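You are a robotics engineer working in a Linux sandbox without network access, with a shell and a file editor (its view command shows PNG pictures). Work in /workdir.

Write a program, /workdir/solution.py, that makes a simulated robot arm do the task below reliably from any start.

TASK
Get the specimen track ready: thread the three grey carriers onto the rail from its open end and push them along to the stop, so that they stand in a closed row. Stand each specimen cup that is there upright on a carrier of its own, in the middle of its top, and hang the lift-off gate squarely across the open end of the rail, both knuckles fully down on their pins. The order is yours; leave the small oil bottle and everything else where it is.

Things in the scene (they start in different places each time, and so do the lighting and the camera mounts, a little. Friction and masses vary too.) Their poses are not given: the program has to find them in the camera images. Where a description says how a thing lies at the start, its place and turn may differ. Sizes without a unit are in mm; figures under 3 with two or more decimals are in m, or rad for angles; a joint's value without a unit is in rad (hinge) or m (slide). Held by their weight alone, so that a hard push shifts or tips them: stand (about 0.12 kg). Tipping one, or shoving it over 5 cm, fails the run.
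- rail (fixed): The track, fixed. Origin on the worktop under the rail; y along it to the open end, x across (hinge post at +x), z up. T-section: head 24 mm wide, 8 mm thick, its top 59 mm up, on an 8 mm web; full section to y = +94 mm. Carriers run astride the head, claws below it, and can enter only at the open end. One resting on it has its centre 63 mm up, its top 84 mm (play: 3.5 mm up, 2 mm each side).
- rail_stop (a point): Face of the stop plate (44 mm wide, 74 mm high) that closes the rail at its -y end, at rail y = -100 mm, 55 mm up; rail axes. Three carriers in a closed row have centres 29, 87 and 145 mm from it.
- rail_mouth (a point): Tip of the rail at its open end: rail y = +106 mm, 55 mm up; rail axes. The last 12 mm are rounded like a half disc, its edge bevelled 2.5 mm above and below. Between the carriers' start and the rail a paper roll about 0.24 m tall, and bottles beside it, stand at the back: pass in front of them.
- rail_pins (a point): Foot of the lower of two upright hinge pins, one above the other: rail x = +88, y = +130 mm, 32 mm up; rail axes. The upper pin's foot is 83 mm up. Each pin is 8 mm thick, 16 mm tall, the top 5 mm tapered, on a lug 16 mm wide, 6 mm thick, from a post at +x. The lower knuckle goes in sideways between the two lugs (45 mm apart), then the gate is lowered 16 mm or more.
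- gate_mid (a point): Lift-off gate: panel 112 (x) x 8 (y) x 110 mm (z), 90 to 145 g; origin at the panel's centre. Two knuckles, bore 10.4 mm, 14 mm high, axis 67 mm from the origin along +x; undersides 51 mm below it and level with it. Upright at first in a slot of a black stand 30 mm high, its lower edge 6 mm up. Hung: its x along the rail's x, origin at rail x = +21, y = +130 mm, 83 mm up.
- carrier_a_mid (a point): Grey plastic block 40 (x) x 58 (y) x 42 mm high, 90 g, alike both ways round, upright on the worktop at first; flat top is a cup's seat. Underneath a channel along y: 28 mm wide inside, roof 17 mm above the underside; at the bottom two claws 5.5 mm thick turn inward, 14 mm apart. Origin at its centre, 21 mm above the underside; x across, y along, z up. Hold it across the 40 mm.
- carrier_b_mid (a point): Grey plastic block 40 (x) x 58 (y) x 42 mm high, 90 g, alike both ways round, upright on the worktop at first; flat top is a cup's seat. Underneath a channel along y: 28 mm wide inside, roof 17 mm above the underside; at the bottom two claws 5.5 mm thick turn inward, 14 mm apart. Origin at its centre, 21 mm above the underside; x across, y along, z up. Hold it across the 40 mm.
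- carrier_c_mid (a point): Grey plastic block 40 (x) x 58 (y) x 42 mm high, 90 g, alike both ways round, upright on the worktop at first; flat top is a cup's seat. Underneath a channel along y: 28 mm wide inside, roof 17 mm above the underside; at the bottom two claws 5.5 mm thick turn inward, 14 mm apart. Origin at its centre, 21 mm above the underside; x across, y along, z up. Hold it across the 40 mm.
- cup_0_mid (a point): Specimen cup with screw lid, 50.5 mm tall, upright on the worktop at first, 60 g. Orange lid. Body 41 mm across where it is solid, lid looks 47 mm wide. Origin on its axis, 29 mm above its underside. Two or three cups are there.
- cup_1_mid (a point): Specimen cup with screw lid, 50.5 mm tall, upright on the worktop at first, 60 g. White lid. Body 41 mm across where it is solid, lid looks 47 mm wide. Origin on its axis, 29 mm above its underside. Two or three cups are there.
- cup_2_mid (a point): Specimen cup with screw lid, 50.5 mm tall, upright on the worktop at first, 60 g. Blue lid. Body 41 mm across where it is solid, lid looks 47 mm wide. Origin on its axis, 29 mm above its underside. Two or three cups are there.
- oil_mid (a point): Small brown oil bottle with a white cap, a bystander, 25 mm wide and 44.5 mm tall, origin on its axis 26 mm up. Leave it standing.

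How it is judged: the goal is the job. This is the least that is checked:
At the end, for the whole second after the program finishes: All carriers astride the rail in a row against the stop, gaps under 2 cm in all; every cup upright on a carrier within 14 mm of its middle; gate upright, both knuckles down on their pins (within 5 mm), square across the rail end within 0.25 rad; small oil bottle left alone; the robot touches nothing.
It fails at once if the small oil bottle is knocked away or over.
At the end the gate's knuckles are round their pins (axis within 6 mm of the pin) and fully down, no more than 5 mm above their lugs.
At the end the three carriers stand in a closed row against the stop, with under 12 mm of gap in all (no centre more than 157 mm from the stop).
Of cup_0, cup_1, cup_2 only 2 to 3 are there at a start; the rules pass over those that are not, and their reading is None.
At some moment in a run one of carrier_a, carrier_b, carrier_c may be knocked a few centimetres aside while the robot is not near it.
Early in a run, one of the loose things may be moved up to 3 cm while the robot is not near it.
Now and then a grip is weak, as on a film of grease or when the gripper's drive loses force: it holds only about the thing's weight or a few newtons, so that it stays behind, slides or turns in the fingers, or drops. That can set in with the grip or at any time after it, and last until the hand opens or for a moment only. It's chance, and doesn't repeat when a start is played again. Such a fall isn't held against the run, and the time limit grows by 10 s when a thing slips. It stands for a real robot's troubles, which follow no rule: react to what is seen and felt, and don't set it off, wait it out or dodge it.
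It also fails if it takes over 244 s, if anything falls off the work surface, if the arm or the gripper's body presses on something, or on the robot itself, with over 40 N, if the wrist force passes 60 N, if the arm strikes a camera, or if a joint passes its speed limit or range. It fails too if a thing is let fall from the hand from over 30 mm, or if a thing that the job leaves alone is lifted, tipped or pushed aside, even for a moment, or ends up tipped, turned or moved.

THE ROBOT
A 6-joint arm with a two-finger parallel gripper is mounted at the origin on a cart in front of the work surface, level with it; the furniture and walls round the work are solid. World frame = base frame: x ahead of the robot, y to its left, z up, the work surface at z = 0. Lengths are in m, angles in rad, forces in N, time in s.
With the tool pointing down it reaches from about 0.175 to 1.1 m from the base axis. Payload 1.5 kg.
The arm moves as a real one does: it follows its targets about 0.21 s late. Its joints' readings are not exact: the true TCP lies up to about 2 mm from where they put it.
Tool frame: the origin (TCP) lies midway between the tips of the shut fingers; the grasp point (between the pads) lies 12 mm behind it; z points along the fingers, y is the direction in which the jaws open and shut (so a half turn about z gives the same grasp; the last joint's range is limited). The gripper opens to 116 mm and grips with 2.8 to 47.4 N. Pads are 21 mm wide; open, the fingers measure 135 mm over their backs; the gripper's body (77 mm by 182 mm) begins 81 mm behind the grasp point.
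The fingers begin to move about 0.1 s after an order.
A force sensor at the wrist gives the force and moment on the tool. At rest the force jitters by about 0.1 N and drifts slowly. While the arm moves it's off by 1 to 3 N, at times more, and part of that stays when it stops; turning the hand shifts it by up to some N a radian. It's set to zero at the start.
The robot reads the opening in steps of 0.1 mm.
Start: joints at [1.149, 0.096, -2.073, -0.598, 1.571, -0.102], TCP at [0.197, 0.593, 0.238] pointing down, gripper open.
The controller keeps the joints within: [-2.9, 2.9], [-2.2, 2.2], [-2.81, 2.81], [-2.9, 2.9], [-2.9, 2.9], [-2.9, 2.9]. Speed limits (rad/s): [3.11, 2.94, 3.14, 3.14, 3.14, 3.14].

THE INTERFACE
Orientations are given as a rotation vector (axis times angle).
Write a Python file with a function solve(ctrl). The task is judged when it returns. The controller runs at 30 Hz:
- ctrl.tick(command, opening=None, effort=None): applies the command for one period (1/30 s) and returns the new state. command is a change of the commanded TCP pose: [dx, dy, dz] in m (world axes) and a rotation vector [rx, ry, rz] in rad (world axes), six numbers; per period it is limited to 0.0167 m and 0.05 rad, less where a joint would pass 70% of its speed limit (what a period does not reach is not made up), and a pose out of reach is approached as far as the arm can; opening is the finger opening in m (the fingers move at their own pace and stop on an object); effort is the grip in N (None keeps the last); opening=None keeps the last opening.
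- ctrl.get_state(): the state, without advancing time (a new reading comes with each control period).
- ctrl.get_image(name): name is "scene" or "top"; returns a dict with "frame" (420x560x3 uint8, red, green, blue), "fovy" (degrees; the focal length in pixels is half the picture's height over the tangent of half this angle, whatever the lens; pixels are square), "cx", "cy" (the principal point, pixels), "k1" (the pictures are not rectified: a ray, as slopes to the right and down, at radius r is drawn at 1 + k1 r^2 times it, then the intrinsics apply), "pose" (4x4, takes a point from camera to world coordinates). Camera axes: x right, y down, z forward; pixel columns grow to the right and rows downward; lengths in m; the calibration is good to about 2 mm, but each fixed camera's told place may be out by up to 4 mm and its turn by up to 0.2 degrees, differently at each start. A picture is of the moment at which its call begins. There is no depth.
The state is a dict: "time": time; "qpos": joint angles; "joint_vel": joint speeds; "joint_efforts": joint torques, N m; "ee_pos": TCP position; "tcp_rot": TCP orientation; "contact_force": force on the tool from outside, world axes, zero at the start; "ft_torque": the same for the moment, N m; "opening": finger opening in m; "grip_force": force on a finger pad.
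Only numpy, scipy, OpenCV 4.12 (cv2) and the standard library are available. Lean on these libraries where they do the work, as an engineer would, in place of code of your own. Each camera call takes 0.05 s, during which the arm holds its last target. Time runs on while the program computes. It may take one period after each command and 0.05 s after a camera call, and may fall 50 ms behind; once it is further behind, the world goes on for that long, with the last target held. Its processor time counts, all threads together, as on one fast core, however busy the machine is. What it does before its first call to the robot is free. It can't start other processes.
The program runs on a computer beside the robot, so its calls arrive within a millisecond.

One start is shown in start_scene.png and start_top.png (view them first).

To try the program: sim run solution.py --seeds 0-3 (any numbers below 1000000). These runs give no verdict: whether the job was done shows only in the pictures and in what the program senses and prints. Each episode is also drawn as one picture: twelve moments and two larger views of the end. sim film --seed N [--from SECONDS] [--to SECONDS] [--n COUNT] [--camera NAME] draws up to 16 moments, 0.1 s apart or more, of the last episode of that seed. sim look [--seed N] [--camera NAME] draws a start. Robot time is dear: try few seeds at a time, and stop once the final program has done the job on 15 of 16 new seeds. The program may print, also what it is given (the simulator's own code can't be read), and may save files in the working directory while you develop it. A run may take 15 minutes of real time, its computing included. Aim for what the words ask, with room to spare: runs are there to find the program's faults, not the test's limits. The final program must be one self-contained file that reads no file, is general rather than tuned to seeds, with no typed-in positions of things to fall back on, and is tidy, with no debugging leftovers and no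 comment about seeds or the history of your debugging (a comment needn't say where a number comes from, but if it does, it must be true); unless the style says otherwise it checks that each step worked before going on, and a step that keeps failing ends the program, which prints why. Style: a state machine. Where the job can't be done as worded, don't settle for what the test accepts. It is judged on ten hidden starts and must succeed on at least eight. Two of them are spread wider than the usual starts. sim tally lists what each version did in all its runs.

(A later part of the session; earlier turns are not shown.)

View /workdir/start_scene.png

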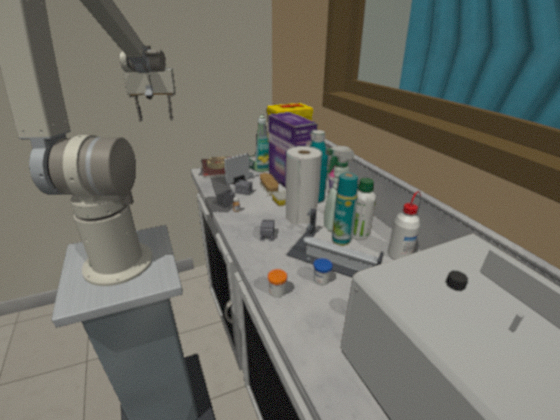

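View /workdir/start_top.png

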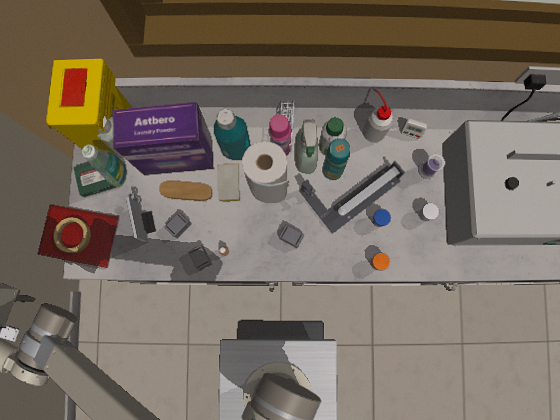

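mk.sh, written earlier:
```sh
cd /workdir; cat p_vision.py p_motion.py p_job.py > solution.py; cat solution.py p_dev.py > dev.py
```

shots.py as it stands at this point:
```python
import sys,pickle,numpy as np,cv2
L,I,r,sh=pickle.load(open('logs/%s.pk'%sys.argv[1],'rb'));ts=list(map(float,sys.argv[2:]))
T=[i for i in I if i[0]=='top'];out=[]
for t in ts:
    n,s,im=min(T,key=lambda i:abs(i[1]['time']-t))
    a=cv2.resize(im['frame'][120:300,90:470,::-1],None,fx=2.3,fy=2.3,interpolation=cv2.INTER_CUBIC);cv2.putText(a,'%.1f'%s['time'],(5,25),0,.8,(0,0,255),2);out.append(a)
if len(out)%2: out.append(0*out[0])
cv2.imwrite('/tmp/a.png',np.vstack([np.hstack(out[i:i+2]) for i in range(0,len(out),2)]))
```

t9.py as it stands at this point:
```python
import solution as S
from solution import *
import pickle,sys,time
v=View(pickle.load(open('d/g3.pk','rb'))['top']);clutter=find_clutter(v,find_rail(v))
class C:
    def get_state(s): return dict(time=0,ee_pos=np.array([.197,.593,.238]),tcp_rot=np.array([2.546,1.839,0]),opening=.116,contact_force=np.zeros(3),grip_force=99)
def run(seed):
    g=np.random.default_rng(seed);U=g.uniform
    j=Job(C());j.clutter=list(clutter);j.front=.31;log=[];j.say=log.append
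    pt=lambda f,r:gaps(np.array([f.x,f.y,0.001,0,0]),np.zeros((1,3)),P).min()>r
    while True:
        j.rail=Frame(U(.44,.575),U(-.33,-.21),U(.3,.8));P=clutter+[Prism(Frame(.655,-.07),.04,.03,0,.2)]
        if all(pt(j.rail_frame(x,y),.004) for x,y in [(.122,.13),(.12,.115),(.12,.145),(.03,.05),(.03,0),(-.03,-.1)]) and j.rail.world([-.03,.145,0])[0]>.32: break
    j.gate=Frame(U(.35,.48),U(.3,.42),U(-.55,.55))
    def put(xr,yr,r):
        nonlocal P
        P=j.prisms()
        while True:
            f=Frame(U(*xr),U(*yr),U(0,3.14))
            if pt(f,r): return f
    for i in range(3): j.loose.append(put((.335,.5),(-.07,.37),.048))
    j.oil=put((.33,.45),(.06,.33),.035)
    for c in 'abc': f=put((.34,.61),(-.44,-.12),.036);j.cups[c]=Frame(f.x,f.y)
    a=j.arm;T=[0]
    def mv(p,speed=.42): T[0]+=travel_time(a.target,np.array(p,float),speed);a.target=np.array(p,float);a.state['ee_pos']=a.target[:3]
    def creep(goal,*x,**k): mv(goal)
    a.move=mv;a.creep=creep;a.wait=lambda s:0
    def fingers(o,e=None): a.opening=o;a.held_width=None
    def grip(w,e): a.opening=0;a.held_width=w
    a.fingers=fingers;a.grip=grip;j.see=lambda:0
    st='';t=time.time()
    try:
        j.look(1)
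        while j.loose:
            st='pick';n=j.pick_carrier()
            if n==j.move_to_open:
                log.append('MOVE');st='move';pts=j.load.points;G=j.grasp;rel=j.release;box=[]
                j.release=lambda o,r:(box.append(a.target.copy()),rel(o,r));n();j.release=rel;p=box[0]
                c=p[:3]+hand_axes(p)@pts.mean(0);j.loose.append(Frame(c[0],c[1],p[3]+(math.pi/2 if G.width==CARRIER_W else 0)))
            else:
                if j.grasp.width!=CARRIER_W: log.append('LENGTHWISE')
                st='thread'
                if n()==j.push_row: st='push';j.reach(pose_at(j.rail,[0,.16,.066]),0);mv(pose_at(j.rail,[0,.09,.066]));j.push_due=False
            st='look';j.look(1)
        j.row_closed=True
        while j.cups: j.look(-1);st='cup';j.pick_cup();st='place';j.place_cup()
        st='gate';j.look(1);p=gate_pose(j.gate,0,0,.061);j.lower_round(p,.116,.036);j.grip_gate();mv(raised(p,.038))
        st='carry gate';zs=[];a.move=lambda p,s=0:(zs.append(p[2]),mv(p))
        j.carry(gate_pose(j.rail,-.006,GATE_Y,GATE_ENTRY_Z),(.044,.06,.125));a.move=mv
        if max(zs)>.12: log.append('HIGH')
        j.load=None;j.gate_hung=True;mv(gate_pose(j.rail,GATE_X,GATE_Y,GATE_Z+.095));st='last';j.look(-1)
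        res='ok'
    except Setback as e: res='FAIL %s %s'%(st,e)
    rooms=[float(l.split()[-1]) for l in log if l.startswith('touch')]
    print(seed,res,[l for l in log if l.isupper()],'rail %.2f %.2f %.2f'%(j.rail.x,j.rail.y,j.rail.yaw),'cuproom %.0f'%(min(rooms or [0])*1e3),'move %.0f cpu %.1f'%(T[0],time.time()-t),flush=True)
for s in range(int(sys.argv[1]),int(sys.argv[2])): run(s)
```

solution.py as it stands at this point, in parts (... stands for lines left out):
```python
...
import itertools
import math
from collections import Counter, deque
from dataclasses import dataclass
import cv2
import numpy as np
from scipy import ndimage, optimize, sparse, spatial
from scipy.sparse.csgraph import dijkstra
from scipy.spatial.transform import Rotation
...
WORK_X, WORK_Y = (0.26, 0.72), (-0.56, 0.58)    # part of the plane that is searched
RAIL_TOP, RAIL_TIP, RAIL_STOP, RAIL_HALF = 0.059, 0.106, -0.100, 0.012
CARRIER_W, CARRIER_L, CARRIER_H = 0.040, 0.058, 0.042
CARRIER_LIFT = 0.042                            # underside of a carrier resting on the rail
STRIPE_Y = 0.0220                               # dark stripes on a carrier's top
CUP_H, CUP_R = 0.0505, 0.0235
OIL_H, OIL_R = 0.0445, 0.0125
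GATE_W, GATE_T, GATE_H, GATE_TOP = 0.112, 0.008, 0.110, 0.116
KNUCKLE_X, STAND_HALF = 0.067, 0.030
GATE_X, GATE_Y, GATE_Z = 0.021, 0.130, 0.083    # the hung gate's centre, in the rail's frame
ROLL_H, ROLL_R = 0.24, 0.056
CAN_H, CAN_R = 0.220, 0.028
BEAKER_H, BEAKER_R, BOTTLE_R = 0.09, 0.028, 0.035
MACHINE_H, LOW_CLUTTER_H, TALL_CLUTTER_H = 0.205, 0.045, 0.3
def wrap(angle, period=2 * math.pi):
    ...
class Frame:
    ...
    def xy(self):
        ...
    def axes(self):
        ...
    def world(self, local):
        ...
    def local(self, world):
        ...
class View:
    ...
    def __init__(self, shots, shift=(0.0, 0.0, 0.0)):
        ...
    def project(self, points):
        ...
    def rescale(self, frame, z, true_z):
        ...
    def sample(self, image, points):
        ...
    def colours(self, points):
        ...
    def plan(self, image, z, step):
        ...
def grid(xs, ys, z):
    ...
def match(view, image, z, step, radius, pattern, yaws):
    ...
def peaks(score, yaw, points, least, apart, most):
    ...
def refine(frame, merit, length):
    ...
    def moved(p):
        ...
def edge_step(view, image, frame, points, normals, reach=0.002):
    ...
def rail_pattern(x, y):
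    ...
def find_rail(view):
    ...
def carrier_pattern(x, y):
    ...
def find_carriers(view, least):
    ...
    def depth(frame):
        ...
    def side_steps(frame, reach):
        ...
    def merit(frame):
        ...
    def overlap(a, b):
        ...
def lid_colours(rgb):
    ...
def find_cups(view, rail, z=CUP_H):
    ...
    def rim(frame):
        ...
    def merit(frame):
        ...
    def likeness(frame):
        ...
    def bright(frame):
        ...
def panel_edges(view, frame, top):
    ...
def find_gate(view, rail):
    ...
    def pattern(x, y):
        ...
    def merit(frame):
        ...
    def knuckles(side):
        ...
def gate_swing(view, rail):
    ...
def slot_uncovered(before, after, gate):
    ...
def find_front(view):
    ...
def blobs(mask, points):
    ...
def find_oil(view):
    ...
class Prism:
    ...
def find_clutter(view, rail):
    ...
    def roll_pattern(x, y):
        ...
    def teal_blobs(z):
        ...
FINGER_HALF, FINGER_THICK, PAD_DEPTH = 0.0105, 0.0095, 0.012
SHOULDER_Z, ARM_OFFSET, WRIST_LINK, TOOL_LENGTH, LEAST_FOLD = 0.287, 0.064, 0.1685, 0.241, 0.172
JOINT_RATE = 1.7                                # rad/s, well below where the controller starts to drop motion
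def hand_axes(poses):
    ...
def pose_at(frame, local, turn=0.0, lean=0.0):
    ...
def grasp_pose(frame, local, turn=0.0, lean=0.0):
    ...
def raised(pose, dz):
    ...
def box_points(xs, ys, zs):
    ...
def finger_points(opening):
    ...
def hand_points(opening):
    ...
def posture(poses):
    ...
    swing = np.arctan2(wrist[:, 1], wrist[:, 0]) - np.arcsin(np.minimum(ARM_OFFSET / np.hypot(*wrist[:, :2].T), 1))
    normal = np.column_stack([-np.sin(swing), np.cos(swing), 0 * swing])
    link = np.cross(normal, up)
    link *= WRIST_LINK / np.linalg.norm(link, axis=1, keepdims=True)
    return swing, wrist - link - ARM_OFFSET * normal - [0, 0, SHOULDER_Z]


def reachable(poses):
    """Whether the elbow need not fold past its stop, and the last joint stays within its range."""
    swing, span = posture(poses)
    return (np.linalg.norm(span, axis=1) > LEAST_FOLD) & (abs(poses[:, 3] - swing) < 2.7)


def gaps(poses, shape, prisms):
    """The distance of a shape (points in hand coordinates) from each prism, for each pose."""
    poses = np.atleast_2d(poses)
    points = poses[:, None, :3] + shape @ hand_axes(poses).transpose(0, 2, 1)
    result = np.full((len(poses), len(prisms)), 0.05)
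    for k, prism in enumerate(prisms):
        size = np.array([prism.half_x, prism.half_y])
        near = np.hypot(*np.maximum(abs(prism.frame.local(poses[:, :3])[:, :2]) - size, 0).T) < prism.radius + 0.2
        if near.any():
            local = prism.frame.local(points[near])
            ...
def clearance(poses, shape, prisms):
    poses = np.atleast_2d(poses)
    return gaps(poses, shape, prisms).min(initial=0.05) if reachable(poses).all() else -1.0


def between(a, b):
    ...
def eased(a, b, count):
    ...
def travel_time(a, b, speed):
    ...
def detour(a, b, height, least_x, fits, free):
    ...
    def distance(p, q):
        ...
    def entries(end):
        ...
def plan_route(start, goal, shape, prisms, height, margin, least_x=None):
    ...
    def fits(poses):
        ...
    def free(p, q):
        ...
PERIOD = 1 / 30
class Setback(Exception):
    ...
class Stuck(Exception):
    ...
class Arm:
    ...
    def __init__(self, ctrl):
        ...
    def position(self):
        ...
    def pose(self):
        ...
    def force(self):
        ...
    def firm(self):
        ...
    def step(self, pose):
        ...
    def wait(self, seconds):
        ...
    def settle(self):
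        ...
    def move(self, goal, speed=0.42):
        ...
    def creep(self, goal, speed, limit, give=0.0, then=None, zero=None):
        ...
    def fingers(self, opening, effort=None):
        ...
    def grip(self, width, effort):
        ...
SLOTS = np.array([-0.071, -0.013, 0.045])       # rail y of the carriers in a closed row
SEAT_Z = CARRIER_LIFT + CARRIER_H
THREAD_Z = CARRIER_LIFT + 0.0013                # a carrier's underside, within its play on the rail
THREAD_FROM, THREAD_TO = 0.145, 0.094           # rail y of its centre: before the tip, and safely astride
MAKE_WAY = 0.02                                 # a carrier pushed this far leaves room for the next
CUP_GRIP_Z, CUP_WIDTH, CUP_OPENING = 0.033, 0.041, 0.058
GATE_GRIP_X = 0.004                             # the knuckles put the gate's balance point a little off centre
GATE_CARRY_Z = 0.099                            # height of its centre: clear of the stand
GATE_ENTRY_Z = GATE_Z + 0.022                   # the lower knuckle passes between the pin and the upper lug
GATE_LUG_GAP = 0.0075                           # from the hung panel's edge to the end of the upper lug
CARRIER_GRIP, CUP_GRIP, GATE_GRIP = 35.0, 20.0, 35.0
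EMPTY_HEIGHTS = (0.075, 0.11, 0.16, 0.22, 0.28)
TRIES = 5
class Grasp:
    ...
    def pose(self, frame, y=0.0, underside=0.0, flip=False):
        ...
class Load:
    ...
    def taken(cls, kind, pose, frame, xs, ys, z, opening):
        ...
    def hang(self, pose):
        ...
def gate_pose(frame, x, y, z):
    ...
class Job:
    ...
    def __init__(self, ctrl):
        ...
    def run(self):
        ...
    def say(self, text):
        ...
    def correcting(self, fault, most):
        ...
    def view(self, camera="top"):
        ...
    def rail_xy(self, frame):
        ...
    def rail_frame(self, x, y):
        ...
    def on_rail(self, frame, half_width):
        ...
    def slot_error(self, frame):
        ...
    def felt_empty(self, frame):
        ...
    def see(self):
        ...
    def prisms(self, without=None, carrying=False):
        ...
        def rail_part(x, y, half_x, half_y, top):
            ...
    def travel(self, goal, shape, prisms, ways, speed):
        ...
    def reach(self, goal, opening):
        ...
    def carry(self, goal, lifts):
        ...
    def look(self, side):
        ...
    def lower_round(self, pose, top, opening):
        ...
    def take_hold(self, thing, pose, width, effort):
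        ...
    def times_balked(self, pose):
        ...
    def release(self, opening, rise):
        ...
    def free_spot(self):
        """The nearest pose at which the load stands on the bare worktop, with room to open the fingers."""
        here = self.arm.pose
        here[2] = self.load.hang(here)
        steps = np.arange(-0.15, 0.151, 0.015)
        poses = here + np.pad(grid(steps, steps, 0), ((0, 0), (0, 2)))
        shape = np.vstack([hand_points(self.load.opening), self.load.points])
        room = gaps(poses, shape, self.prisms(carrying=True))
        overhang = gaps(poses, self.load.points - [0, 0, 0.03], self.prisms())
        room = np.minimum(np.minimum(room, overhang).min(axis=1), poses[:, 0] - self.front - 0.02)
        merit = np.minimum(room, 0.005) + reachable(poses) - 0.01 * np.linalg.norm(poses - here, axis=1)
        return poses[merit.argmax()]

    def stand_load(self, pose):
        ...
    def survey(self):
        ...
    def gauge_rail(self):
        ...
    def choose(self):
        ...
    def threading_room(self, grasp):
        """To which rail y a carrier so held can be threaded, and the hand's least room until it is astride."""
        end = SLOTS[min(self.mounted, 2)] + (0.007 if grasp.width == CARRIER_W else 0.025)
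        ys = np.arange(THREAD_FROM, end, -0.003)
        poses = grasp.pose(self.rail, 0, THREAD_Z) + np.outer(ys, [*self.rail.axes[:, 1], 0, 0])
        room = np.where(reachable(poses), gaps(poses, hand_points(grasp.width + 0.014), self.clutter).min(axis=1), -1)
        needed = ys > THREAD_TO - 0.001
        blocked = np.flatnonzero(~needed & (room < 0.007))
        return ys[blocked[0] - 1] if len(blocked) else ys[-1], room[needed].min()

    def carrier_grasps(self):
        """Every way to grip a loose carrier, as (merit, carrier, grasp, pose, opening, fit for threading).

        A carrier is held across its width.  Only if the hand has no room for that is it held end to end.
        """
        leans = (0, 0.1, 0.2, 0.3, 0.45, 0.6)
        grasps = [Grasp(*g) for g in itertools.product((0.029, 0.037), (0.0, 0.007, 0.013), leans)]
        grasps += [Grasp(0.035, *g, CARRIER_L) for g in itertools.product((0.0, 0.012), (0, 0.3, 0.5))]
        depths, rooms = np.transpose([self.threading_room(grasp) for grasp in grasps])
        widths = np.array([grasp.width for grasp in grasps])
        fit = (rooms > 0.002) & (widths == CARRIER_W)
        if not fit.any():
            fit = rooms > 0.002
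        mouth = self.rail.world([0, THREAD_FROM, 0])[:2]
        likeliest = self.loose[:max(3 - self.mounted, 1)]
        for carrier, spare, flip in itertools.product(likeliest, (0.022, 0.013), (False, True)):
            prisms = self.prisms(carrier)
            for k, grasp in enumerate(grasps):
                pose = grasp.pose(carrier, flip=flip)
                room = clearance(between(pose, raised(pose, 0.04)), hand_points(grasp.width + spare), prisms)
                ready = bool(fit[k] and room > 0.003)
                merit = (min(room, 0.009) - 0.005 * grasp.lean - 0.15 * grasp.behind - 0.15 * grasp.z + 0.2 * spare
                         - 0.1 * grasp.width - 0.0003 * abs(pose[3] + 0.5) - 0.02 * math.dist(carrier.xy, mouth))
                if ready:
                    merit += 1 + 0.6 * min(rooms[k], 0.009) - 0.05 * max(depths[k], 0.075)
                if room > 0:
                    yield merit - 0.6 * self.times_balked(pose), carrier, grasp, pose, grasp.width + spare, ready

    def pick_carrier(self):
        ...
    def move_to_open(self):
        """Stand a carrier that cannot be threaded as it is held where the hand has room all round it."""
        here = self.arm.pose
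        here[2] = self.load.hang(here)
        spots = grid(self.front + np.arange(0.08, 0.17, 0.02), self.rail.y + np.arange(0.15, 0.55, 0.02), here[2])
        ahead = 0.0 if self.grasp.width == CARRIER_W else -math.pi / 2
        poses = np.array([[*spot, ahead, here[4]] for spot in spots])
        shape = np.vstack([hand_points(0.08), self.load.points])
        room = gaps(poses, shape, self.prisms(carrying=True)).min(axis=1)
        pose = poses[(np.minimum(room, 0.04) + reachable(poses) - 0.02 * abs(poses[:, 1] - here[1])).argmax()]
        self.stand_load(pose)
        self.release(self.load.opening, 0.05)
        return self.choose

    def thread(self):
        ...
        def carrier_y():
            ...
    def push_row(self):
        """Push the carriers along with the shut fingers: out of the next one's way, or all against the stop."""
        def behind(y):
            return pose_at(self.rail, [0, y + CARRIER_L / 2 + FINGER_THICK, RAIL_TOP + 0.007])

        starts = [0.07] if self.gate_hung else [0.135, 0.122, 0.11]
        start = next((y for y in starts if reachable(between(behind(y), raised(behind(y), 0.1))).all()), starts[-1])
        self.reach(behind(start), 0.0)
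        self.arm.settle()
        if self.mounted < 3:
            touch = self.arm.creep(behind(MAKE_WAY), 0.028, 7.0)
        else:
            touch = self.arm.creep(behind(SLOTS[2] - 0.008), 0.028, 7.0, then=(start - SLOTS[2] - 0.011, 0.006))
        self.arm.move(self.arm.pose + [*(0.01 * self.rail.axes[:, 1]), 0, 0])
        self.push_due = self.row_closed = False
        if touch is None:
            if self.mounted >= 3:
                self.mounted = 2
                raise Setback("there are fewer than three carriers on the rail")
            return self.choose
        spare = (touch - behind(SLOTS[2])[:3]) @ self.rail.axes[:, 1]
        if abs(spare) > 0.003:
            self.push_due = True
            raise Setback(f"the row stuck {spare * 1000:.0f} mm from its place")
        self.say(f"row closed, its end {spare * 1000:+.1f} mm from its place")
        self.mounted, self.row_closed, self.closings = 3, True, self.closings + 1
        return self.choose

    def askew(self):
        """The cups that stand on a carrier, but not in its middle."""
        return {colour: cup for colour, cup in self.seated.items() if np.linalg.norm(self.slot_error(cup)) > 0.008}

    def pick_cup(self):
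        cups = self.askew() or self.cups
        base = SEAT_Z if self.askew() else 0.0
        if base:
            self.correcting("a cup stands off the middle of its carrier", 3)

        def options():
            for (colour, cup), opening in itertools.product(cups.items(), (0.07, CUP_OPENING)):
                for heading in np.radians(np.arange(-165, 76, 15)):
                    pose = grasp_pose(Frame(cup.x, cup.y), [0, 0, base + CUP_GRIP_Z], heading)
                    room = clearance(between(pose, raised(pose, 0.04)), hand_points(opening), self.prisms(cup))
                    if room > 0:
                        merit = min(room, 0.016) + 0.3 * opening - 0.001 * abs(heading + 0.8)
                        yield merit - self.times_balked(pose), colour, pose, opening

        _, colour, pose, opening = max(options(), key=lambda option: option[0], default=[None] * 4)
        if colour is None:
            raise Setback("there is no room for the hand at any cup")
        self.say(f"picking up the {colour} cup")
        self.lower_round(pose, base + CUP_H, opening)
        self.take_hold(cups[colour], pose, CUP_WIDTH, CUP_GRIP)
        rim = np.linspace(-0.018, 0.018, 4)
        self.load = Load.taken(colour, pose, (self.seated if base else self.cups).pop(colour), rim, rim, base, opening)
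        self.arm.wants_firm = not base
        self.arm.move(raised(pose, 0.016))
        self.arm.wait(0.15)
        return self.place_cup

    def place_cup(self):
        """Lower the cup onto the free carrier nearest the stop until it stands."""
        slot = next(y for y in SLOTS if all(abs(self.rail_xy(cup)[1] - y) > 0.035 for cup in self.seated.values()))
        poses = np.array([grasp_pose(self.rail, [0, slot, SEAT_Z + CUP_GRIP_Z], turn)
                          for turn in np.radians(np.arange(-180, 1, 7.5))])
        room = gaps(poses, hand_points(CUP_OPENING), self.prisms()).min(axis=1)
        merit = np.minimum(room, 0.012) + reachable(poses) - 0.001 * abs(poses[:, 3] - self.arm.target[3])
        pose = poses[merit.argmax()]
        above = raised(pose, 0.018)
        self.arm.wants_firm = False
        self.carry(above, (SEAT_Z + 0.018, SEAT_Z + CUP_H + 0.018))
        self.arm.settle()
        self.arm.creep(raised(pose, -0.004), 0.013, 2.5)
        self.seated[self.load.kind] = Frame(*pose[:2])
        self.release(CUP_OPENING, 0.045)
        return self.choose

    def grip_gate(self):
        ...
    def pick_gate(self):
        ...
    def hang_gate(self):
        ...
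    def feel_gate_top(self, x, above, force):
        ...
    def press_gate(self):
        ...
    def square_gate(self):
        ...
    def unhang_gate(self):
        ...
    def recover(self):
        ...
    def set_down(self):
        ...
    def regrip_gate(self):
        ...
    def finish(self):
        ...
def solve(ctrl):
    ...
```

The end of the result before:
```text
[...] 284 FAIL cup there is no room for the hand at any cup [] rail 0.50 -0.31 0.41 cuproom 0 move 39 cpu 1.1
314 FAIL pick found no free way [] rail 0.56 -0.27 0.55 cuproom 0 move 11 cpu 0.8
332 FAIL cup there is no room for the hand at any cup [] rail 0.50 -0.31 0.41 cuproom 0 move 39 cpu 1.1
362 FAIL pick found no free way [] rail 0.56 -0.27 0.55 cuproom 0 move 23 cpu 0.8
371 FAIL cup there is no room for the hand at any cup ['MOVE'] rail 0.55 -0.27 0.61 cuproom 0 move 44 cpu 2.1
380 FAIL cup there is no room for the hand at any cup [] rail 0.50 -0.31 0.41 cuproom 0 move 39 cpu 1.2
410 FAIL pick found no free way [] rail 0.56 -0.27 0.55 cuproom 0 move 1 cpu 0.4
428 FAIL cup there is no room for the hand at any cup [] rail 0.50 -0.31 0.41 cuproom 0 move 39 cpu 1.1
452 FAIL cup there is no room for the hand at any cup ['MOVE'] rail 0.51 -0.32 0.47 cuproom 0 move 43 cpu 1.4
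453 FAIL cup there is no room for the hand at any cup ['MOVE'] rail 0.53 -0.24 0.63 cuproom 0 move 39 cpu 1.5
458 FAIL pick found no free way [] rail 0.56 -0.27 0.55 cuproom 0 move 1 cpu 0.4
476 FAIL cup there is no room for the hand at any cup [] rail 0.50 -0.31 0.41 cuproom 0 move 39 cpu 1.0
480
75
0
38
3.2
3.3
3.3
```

```bash
cd /workdir && cat > t19.py <<'E'
from solution import *
import pickle,sys
out=[]
for s in sys.argv[1:]:
    P,t=pickle.load(open('/tmp/fail%s.pk'%s,'rb'));a=np.full((400,1100,3),255,np.uint8)
    px=lambda q:np.int32(np.c_[(0.55-q[:,1])*1000,(0.68-q[:,0])*1000])
    for p in P:
        u=np.linspace(0,6.283,33)[:-1]+.01;L=np.c_[np.sign(np.cos(u))*p.half_x+p.radius*np.cos(u),np.sign(np.sin(u))*p.half_y+p.radius*np.sin(u),0*u]
        cv2.polylines(a,[px(p.frame.world(L))],True,(0,0,255) if p.top>.12 else (255,0,0) if p.top>.07 else (0,140,0))
    cv2.putText(a,s+' '+str(np.round(t,3)),(5,390),0,.6,(0,0,0));out.append(cv2.resize(a,None,fx=.85,fy=.85,interpolation=cv2.INTER_AREA))
out+=[0*out[0]]*(len(out)%2)
cv2.imwrite('/tmp/a.png',np.vstack([np.hstack(out[i:i+2]) for i in range(0,len(out),2)]))
E
python3 t19.py 26 44 60 98 179 371 452 453
```

View /tmp/a.png

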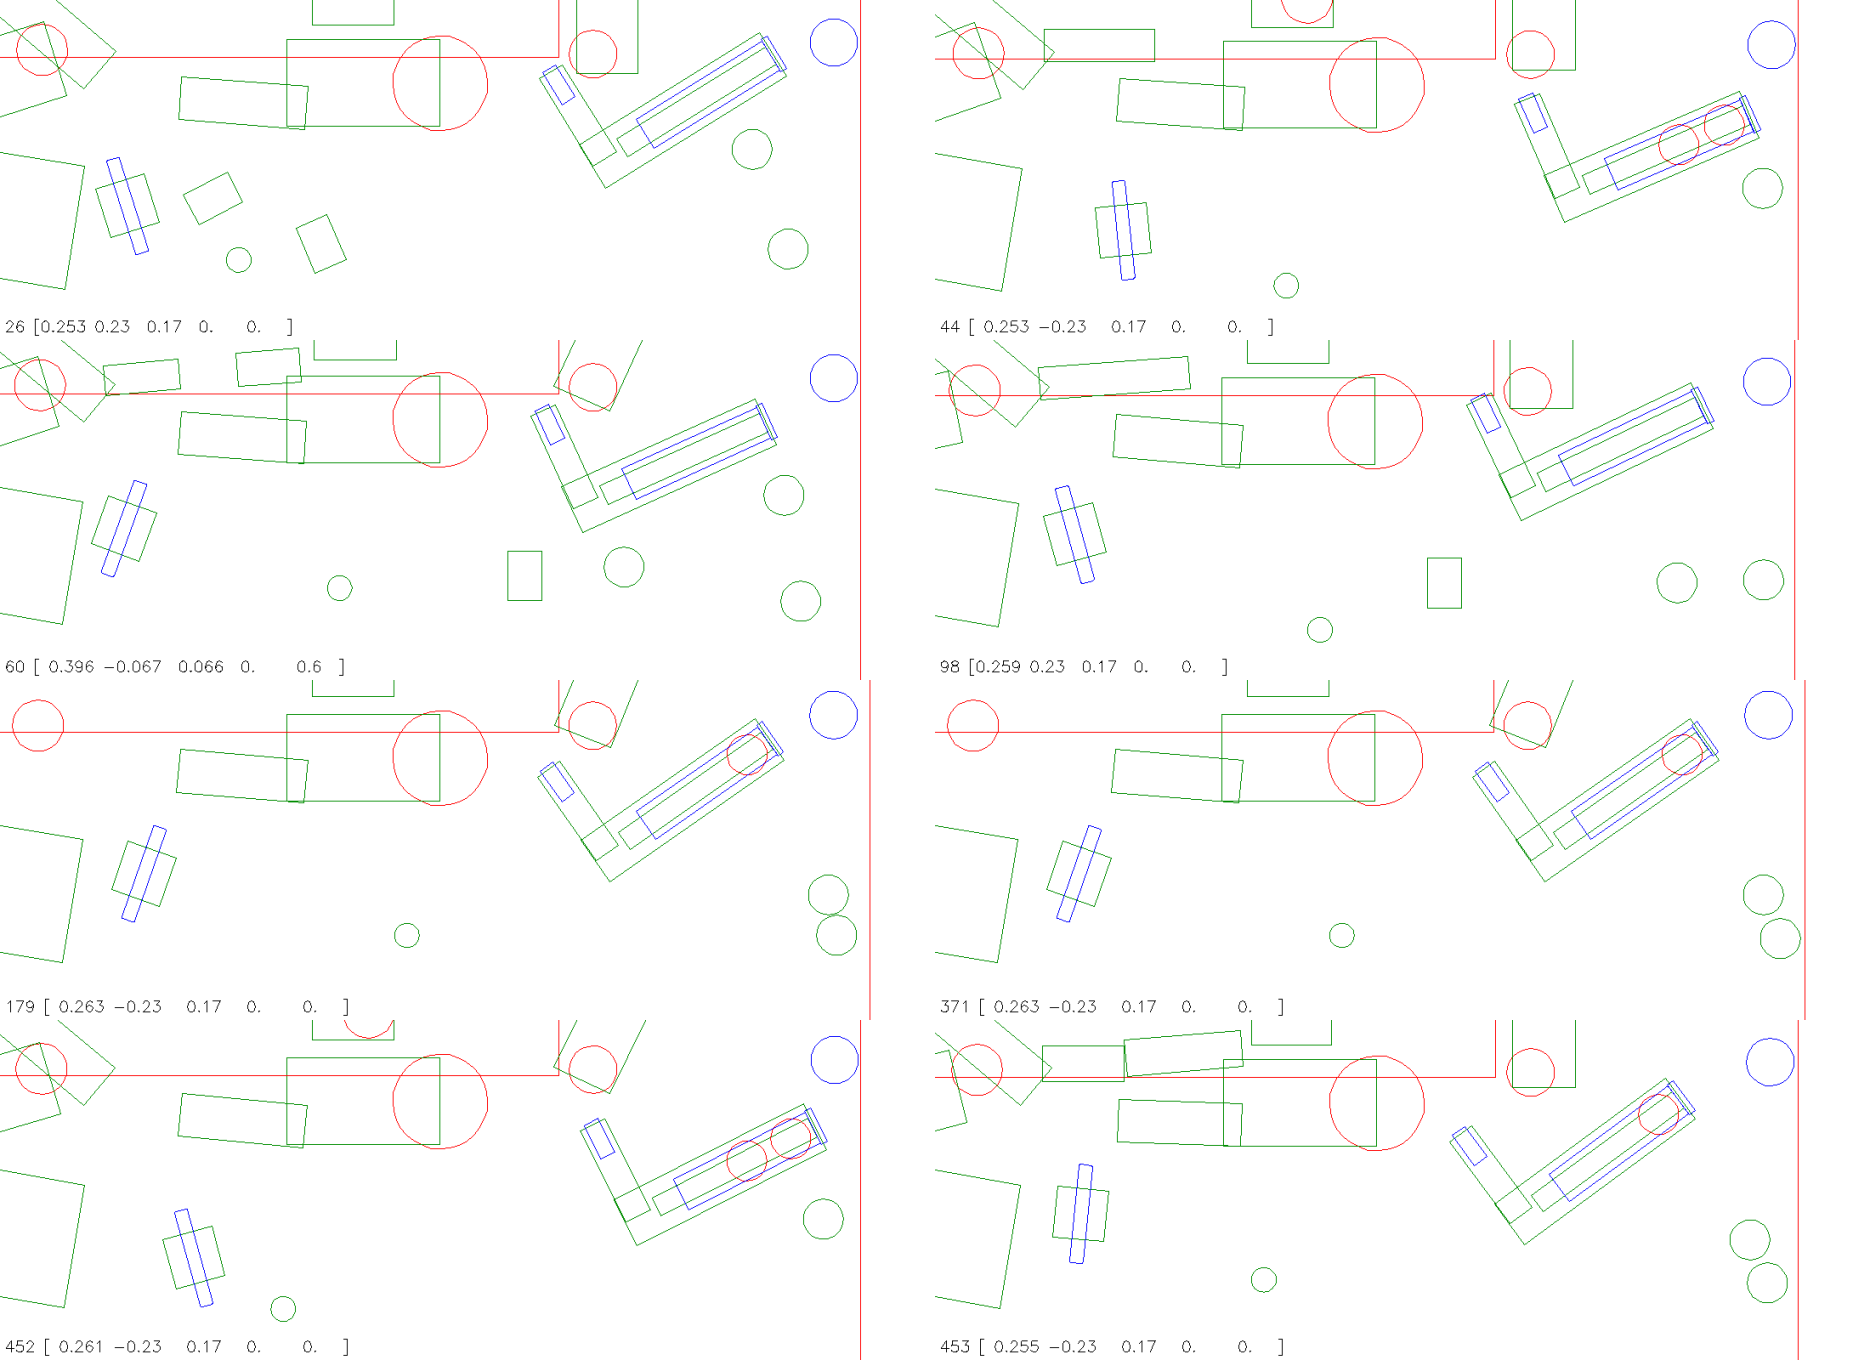

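```bash
cd /workdir && python3 - <<'E'
def rep(a,b,n=1):
    global p
    assert p.count(a)==n,a
    p=p.replace(a,b)
p=open('p_motion.py').read()
rep('''def reachable(poses):
    """Whether the elbow need not fold past its stop, and the last joint stays within its range."""
    swing, span = posture(poses)
    return (np.linalg.norm(span, axis=1) > LEAST_FOLD) & (abs(poses[:, 3] - swing) < 2.7)
''','''def reachable(poses):
    """Whether the elbow need not fold past its stop, and the last joint stays within its range."""
    swing, span = posture(poses)
    return (np.linalg.norm(span, axis=1) > LEAST_FOLD) & (abs(poses[:, 3] - swing) < 2.7)


def workable(poses):
    """Whether a pose is reachable, and so is every pose above it."""
    rise = np.maximum(-posture(poses)[1][:, 2], 0)
    return reachable(poses + np.outer(rise, [0, 0, 1, 0, 0]))
''')
rep("min(initial=0.05) if reachable(poses).all()","min(initial=0.05) if workable(poses).all()")
open('p_motion.py','w').write(p)
p=open('p_job.py').read()
rep("merit = np.minimum(room, 0.005) + reachable(poses)","merit = np.minimum(room, 0.005) + workable(poses)")
rep("room = np.where(reachable(poses),","room = np.where(workable(poses),")
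rep("clearance(between(pose, raised(pose, 0.04)), hand_points(grasp.width + spare), prisms)","clearance([pose, raised(pose, 0.04)], hand_points(grasp.width + spare), prisms)")
rep('''        pose = poses[(np.minimum(room, 0.04) + reachable(poses) - 0.02 * abs(poses[:, 1] - here[1])).argmax()]
        self.stand_load(pose)
''','''        next_grips = np.array([[*spot, 0.0, 0.5] for spot in spots - [0.015, 0, 0]])
        merit = np.minimum(room, 0.04) + workable(poses) + 0.02 * (workable(next_grips) - abs(poses[:, 1] - here[1]))
        self.stand_load(poses[merit.argmax()])
''')
rep("if reachable(between(behind(y), raised(behind(y), 0.1))).all()), starts[-1])","if workable(behind(y)[None])[0]), starts[-1])")
a=p.index("        def options():\n            for (colour, cup), opening");b=p.index('        self.say(f"picking up the {colour} cup")')
p=p[:a]+'''        full_row = [Prism(self.rail_frame(0, y), 0, 0, CUP_R, SEAT_Z + CUP_H) for y in SLOTS]
        options = []
        for colour, cup in cups.items():
            grips = list(self.cup_grips(cup, base, self.prisms(cup)))
            if grips:
                later = max((grip[0] for grip in self.cup_grips(cup, base, self.clutter + full_row)), default=-1.0)
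                merit, pose, opening = max(grips, key=lambda grip: grip[0])
                options.append((merit - 2 * min(later, 0.025), colour, pose, opening))
        if not options:
            raise Setback("there is no room for the hand at any cup")
        _, colour, pose, opening = max(options, key=lambda option: option[0])
'''+p[b:]
rep('''    def pick_cup(self):
''','''    def cup_grips(self, cup, base, prisms):
        """Every way to grip a cup, as (merit, pose, opening)."""
        poses = np.array([grasp_pose(cup, [0, 0, base + CUP_GRIP_Z], heading, lean)
                          for heading in np.radians(np.arange(-165, 76, 15)) for lean in (0.0, 0.3)])
        poses = poses[workable(poses)]
        for opening in (0.07, CUP_OPENING):
            for pose, room in zip(poses, gaps(poses, hand_points(opening), prisms).min(axis=1, initial=0.016)):
                if room > 0:
                    penalty = 0.001 * abs(pose[3] + 0.8) + 0.04 * pose[4] + self.times_balked(pose)
                    yield room + 0.3 * opening - penalty, pose, opening

    def pick_cup(self):
        """Take the cup that is easiest to grip, or first one that cups on the rail would hem in."""
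''')
rep('''        poses = np.array([grasp_pose(self.rail, [0, slot, SEAT_Z + CUP_GRIP_Z], turn)
''','''        poses = np.array([grasp_pose(self.rail, [0, slot, SEAT_Z + CUP_GRIP_Z], turn, self.arm.target[4])
''')
rep("merit = np.minimum(room, 0.012) + reachable(poses)","merit = np.minimum(room, 0.012) + workable(poses)")
rep('''("a cup stands off the middle of its carrier", 3)
''','''("a cup stands off the middle of its carrier", 3)''')
rep('''carrier", 3)
        full_row''','''carrier", 3)
        full_row''')
open('p_job.py','w').write(p)
E
sh mk.sh; awk 'length>120' solution.py; sed -n '/def cup_grips/,/def grip_gate/p' solution.py
sed -i "s/st='cup';j.pick_cup();st='place';j.place_cup()/st='cup';j.pick_cup();log.append('LEAN' if a.target[4] else '');st='place';j.place_cup()/" t18.py t9.py
for a in 0 120 240 360; do python3 t18.py $a $((a+120)) > /tmp/t18_$a.txt 2>&1 & done; wait; cat /tmp/t18_*.txt | grep -v " ok "; cat /tmp/t18_*.txt | wc -l;  for w in MOVE LENGTH HIGH LEAN; do cat /tmp/t18_*.txt | grep -c $w; done; head -48 /tmp/t18_0.txt | grep "\['"
```

```text
    def cup_grips(self, cup, base, prisms):
        """Every way to grip a cup, as (merit, pose, opening)."""
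        poses = np.array([grasp_pose(cup, [0, 0, base + CUP_GRIP_Z], heading, lean)
                          for heading in np.radians(np.arange(-165, 76, 15)) for lean in (0.0, 0.3)])
        poses = poses[workable(poses)]
        for opening in (0.07, CUP_OPENING):
            for pose, room in zip(poses, gaps(poses, hand_points(opening), prisms).min(axis=1, initial=0.016)):
                if room > 0:
                    penalty = 0.001 * abs(pose[3] + 0.8) + 0.04 * pose[4] + self.times_balked(pose)
                    yield room + 0.3 * opening - penalty, pose, opening

    def pick_cup(self):
        """Take the cup that is easiest to grip, or first one that cups on the rail would hem in."""
        cups = self.askew() or self.cups
        base = SEAT_Z if self.askew() else 0.0
        if base:
            self.correcting("a cup stands off the middle of its carrier", 3)
        full_row = [Prism(self.rail_frame(0, y), 0, 0, CUP_R, SEAT_Z + CUP_H) for y in SLOTS]
        options = []
        for colour, cup in cups.items():
            grips = list(self.cup_grips(cup, base, self.prisms(cup)))
            if grips:
                later = max((grip[0] for grip in self.cup_grips(cup, base, self.clutter + full_row)), default=-1.0)
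                merit, pose, opening = max(grips, key=lambda grip: grip[0])
                options.append((merit - 2 * min(later, 0.025), colour, pose, opening))
        if not options:
            raise Setback("there is no room for the hand at any cup")
        _, colour, pose, opening = max(options, key=lambda option: option[0])
        self.say(f"picking up the {colour} cup")
        self.lower_round(pose, base + CUP_H, opening)
        self.take_hold(cups[colour], pose, CUP_WIDTH, CUP_GRIP)
        rim = np.linspace(-0.018, 0.018, 4)
        self.load = Load.taken(colour, pose, (self.seated if base else self.cups).pop(colour), rim, rim, base, opening)
        self.arm.wants_firm = not base
        self.arm.move(raised(pose, 0.016))
        self.arm.wait(0.15)
        return self.place_cup

    def place_cup(self):
        """Lower the cup onto the free carrier nearest the stop until it stands."""
        slot = next(y for y in SLOTS if all(abs(self.rail_xy(cup)[1] - y) > 0.035 for cup in self.seated.values()))
        poses = np.array([grasp_pose(self.rail, [0, slot, SEAT_Z + CUP_GRIP_Z], turn, self.arm.target[4])
                          for turn in np.radians(np.arange(-180, 1, 7.5))])
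        room = gaps(poses, hand_points(CUP_OPENING), self.prisms()).min(axis=1)
        merit = np.minimum(room, 0.012) + workable(poses) - 0.001 * abs(poses[:, 3] - self.arm.target[3])
        pose = poses[merit.argmax()]
        above = raised(pose, 0.018)
        self.arm.wants_firm = False
        self.carry(above, (SEAT_Z + 0.018, SEAT_Z + CUP_H + 0.018))
        self.arm.settle()
        self.arm.creep(raised(pose, -0.004), 0.013, 2.5)
        self.seated[self.load.kind] = Frame(*pose[:2])
        self.release(CUP_OPENING, 0.045)
        return self.choose

    def grip_gate(self):
179 FAIL cup there is no room for the hand at any cup ['MOVE'] rail 0.55 -0.27 0.61 cuproom 0 move 45 cpu 1.7
480
79
0
39
2
7 ok ['MOVE'] rail 0.55 -0.28 0.66 cuproom 0 move 60 cpu 1.6
11 ok ['HIGH'] rail 0.47 -0.25 0.42 cuproom 0 move 54 cpu 1.9
17 ok ['MOVE', 'HIGH'] rail 0.55 -0.25 0.42 cuproom 0 move 60 cpu 2.8
21 ok ['MOVE'] rail 0.53 -0.24 0.63 cuproom 0 move 62 cpu 2.4
25 ok ['HIGH'] rail 0.55 -0.23 0.59 cuproom 0 move 52 cpu 2.0
28 ok ['MOVE'] rail 0.48 -0.31 0.52 cuproom 0 move 53 cpu 1.6
35 ok ['MOVE', 'HIGH'] rail 0.55 -0.27 0.61 cuproom 0 move 66 cpu 2.8
```

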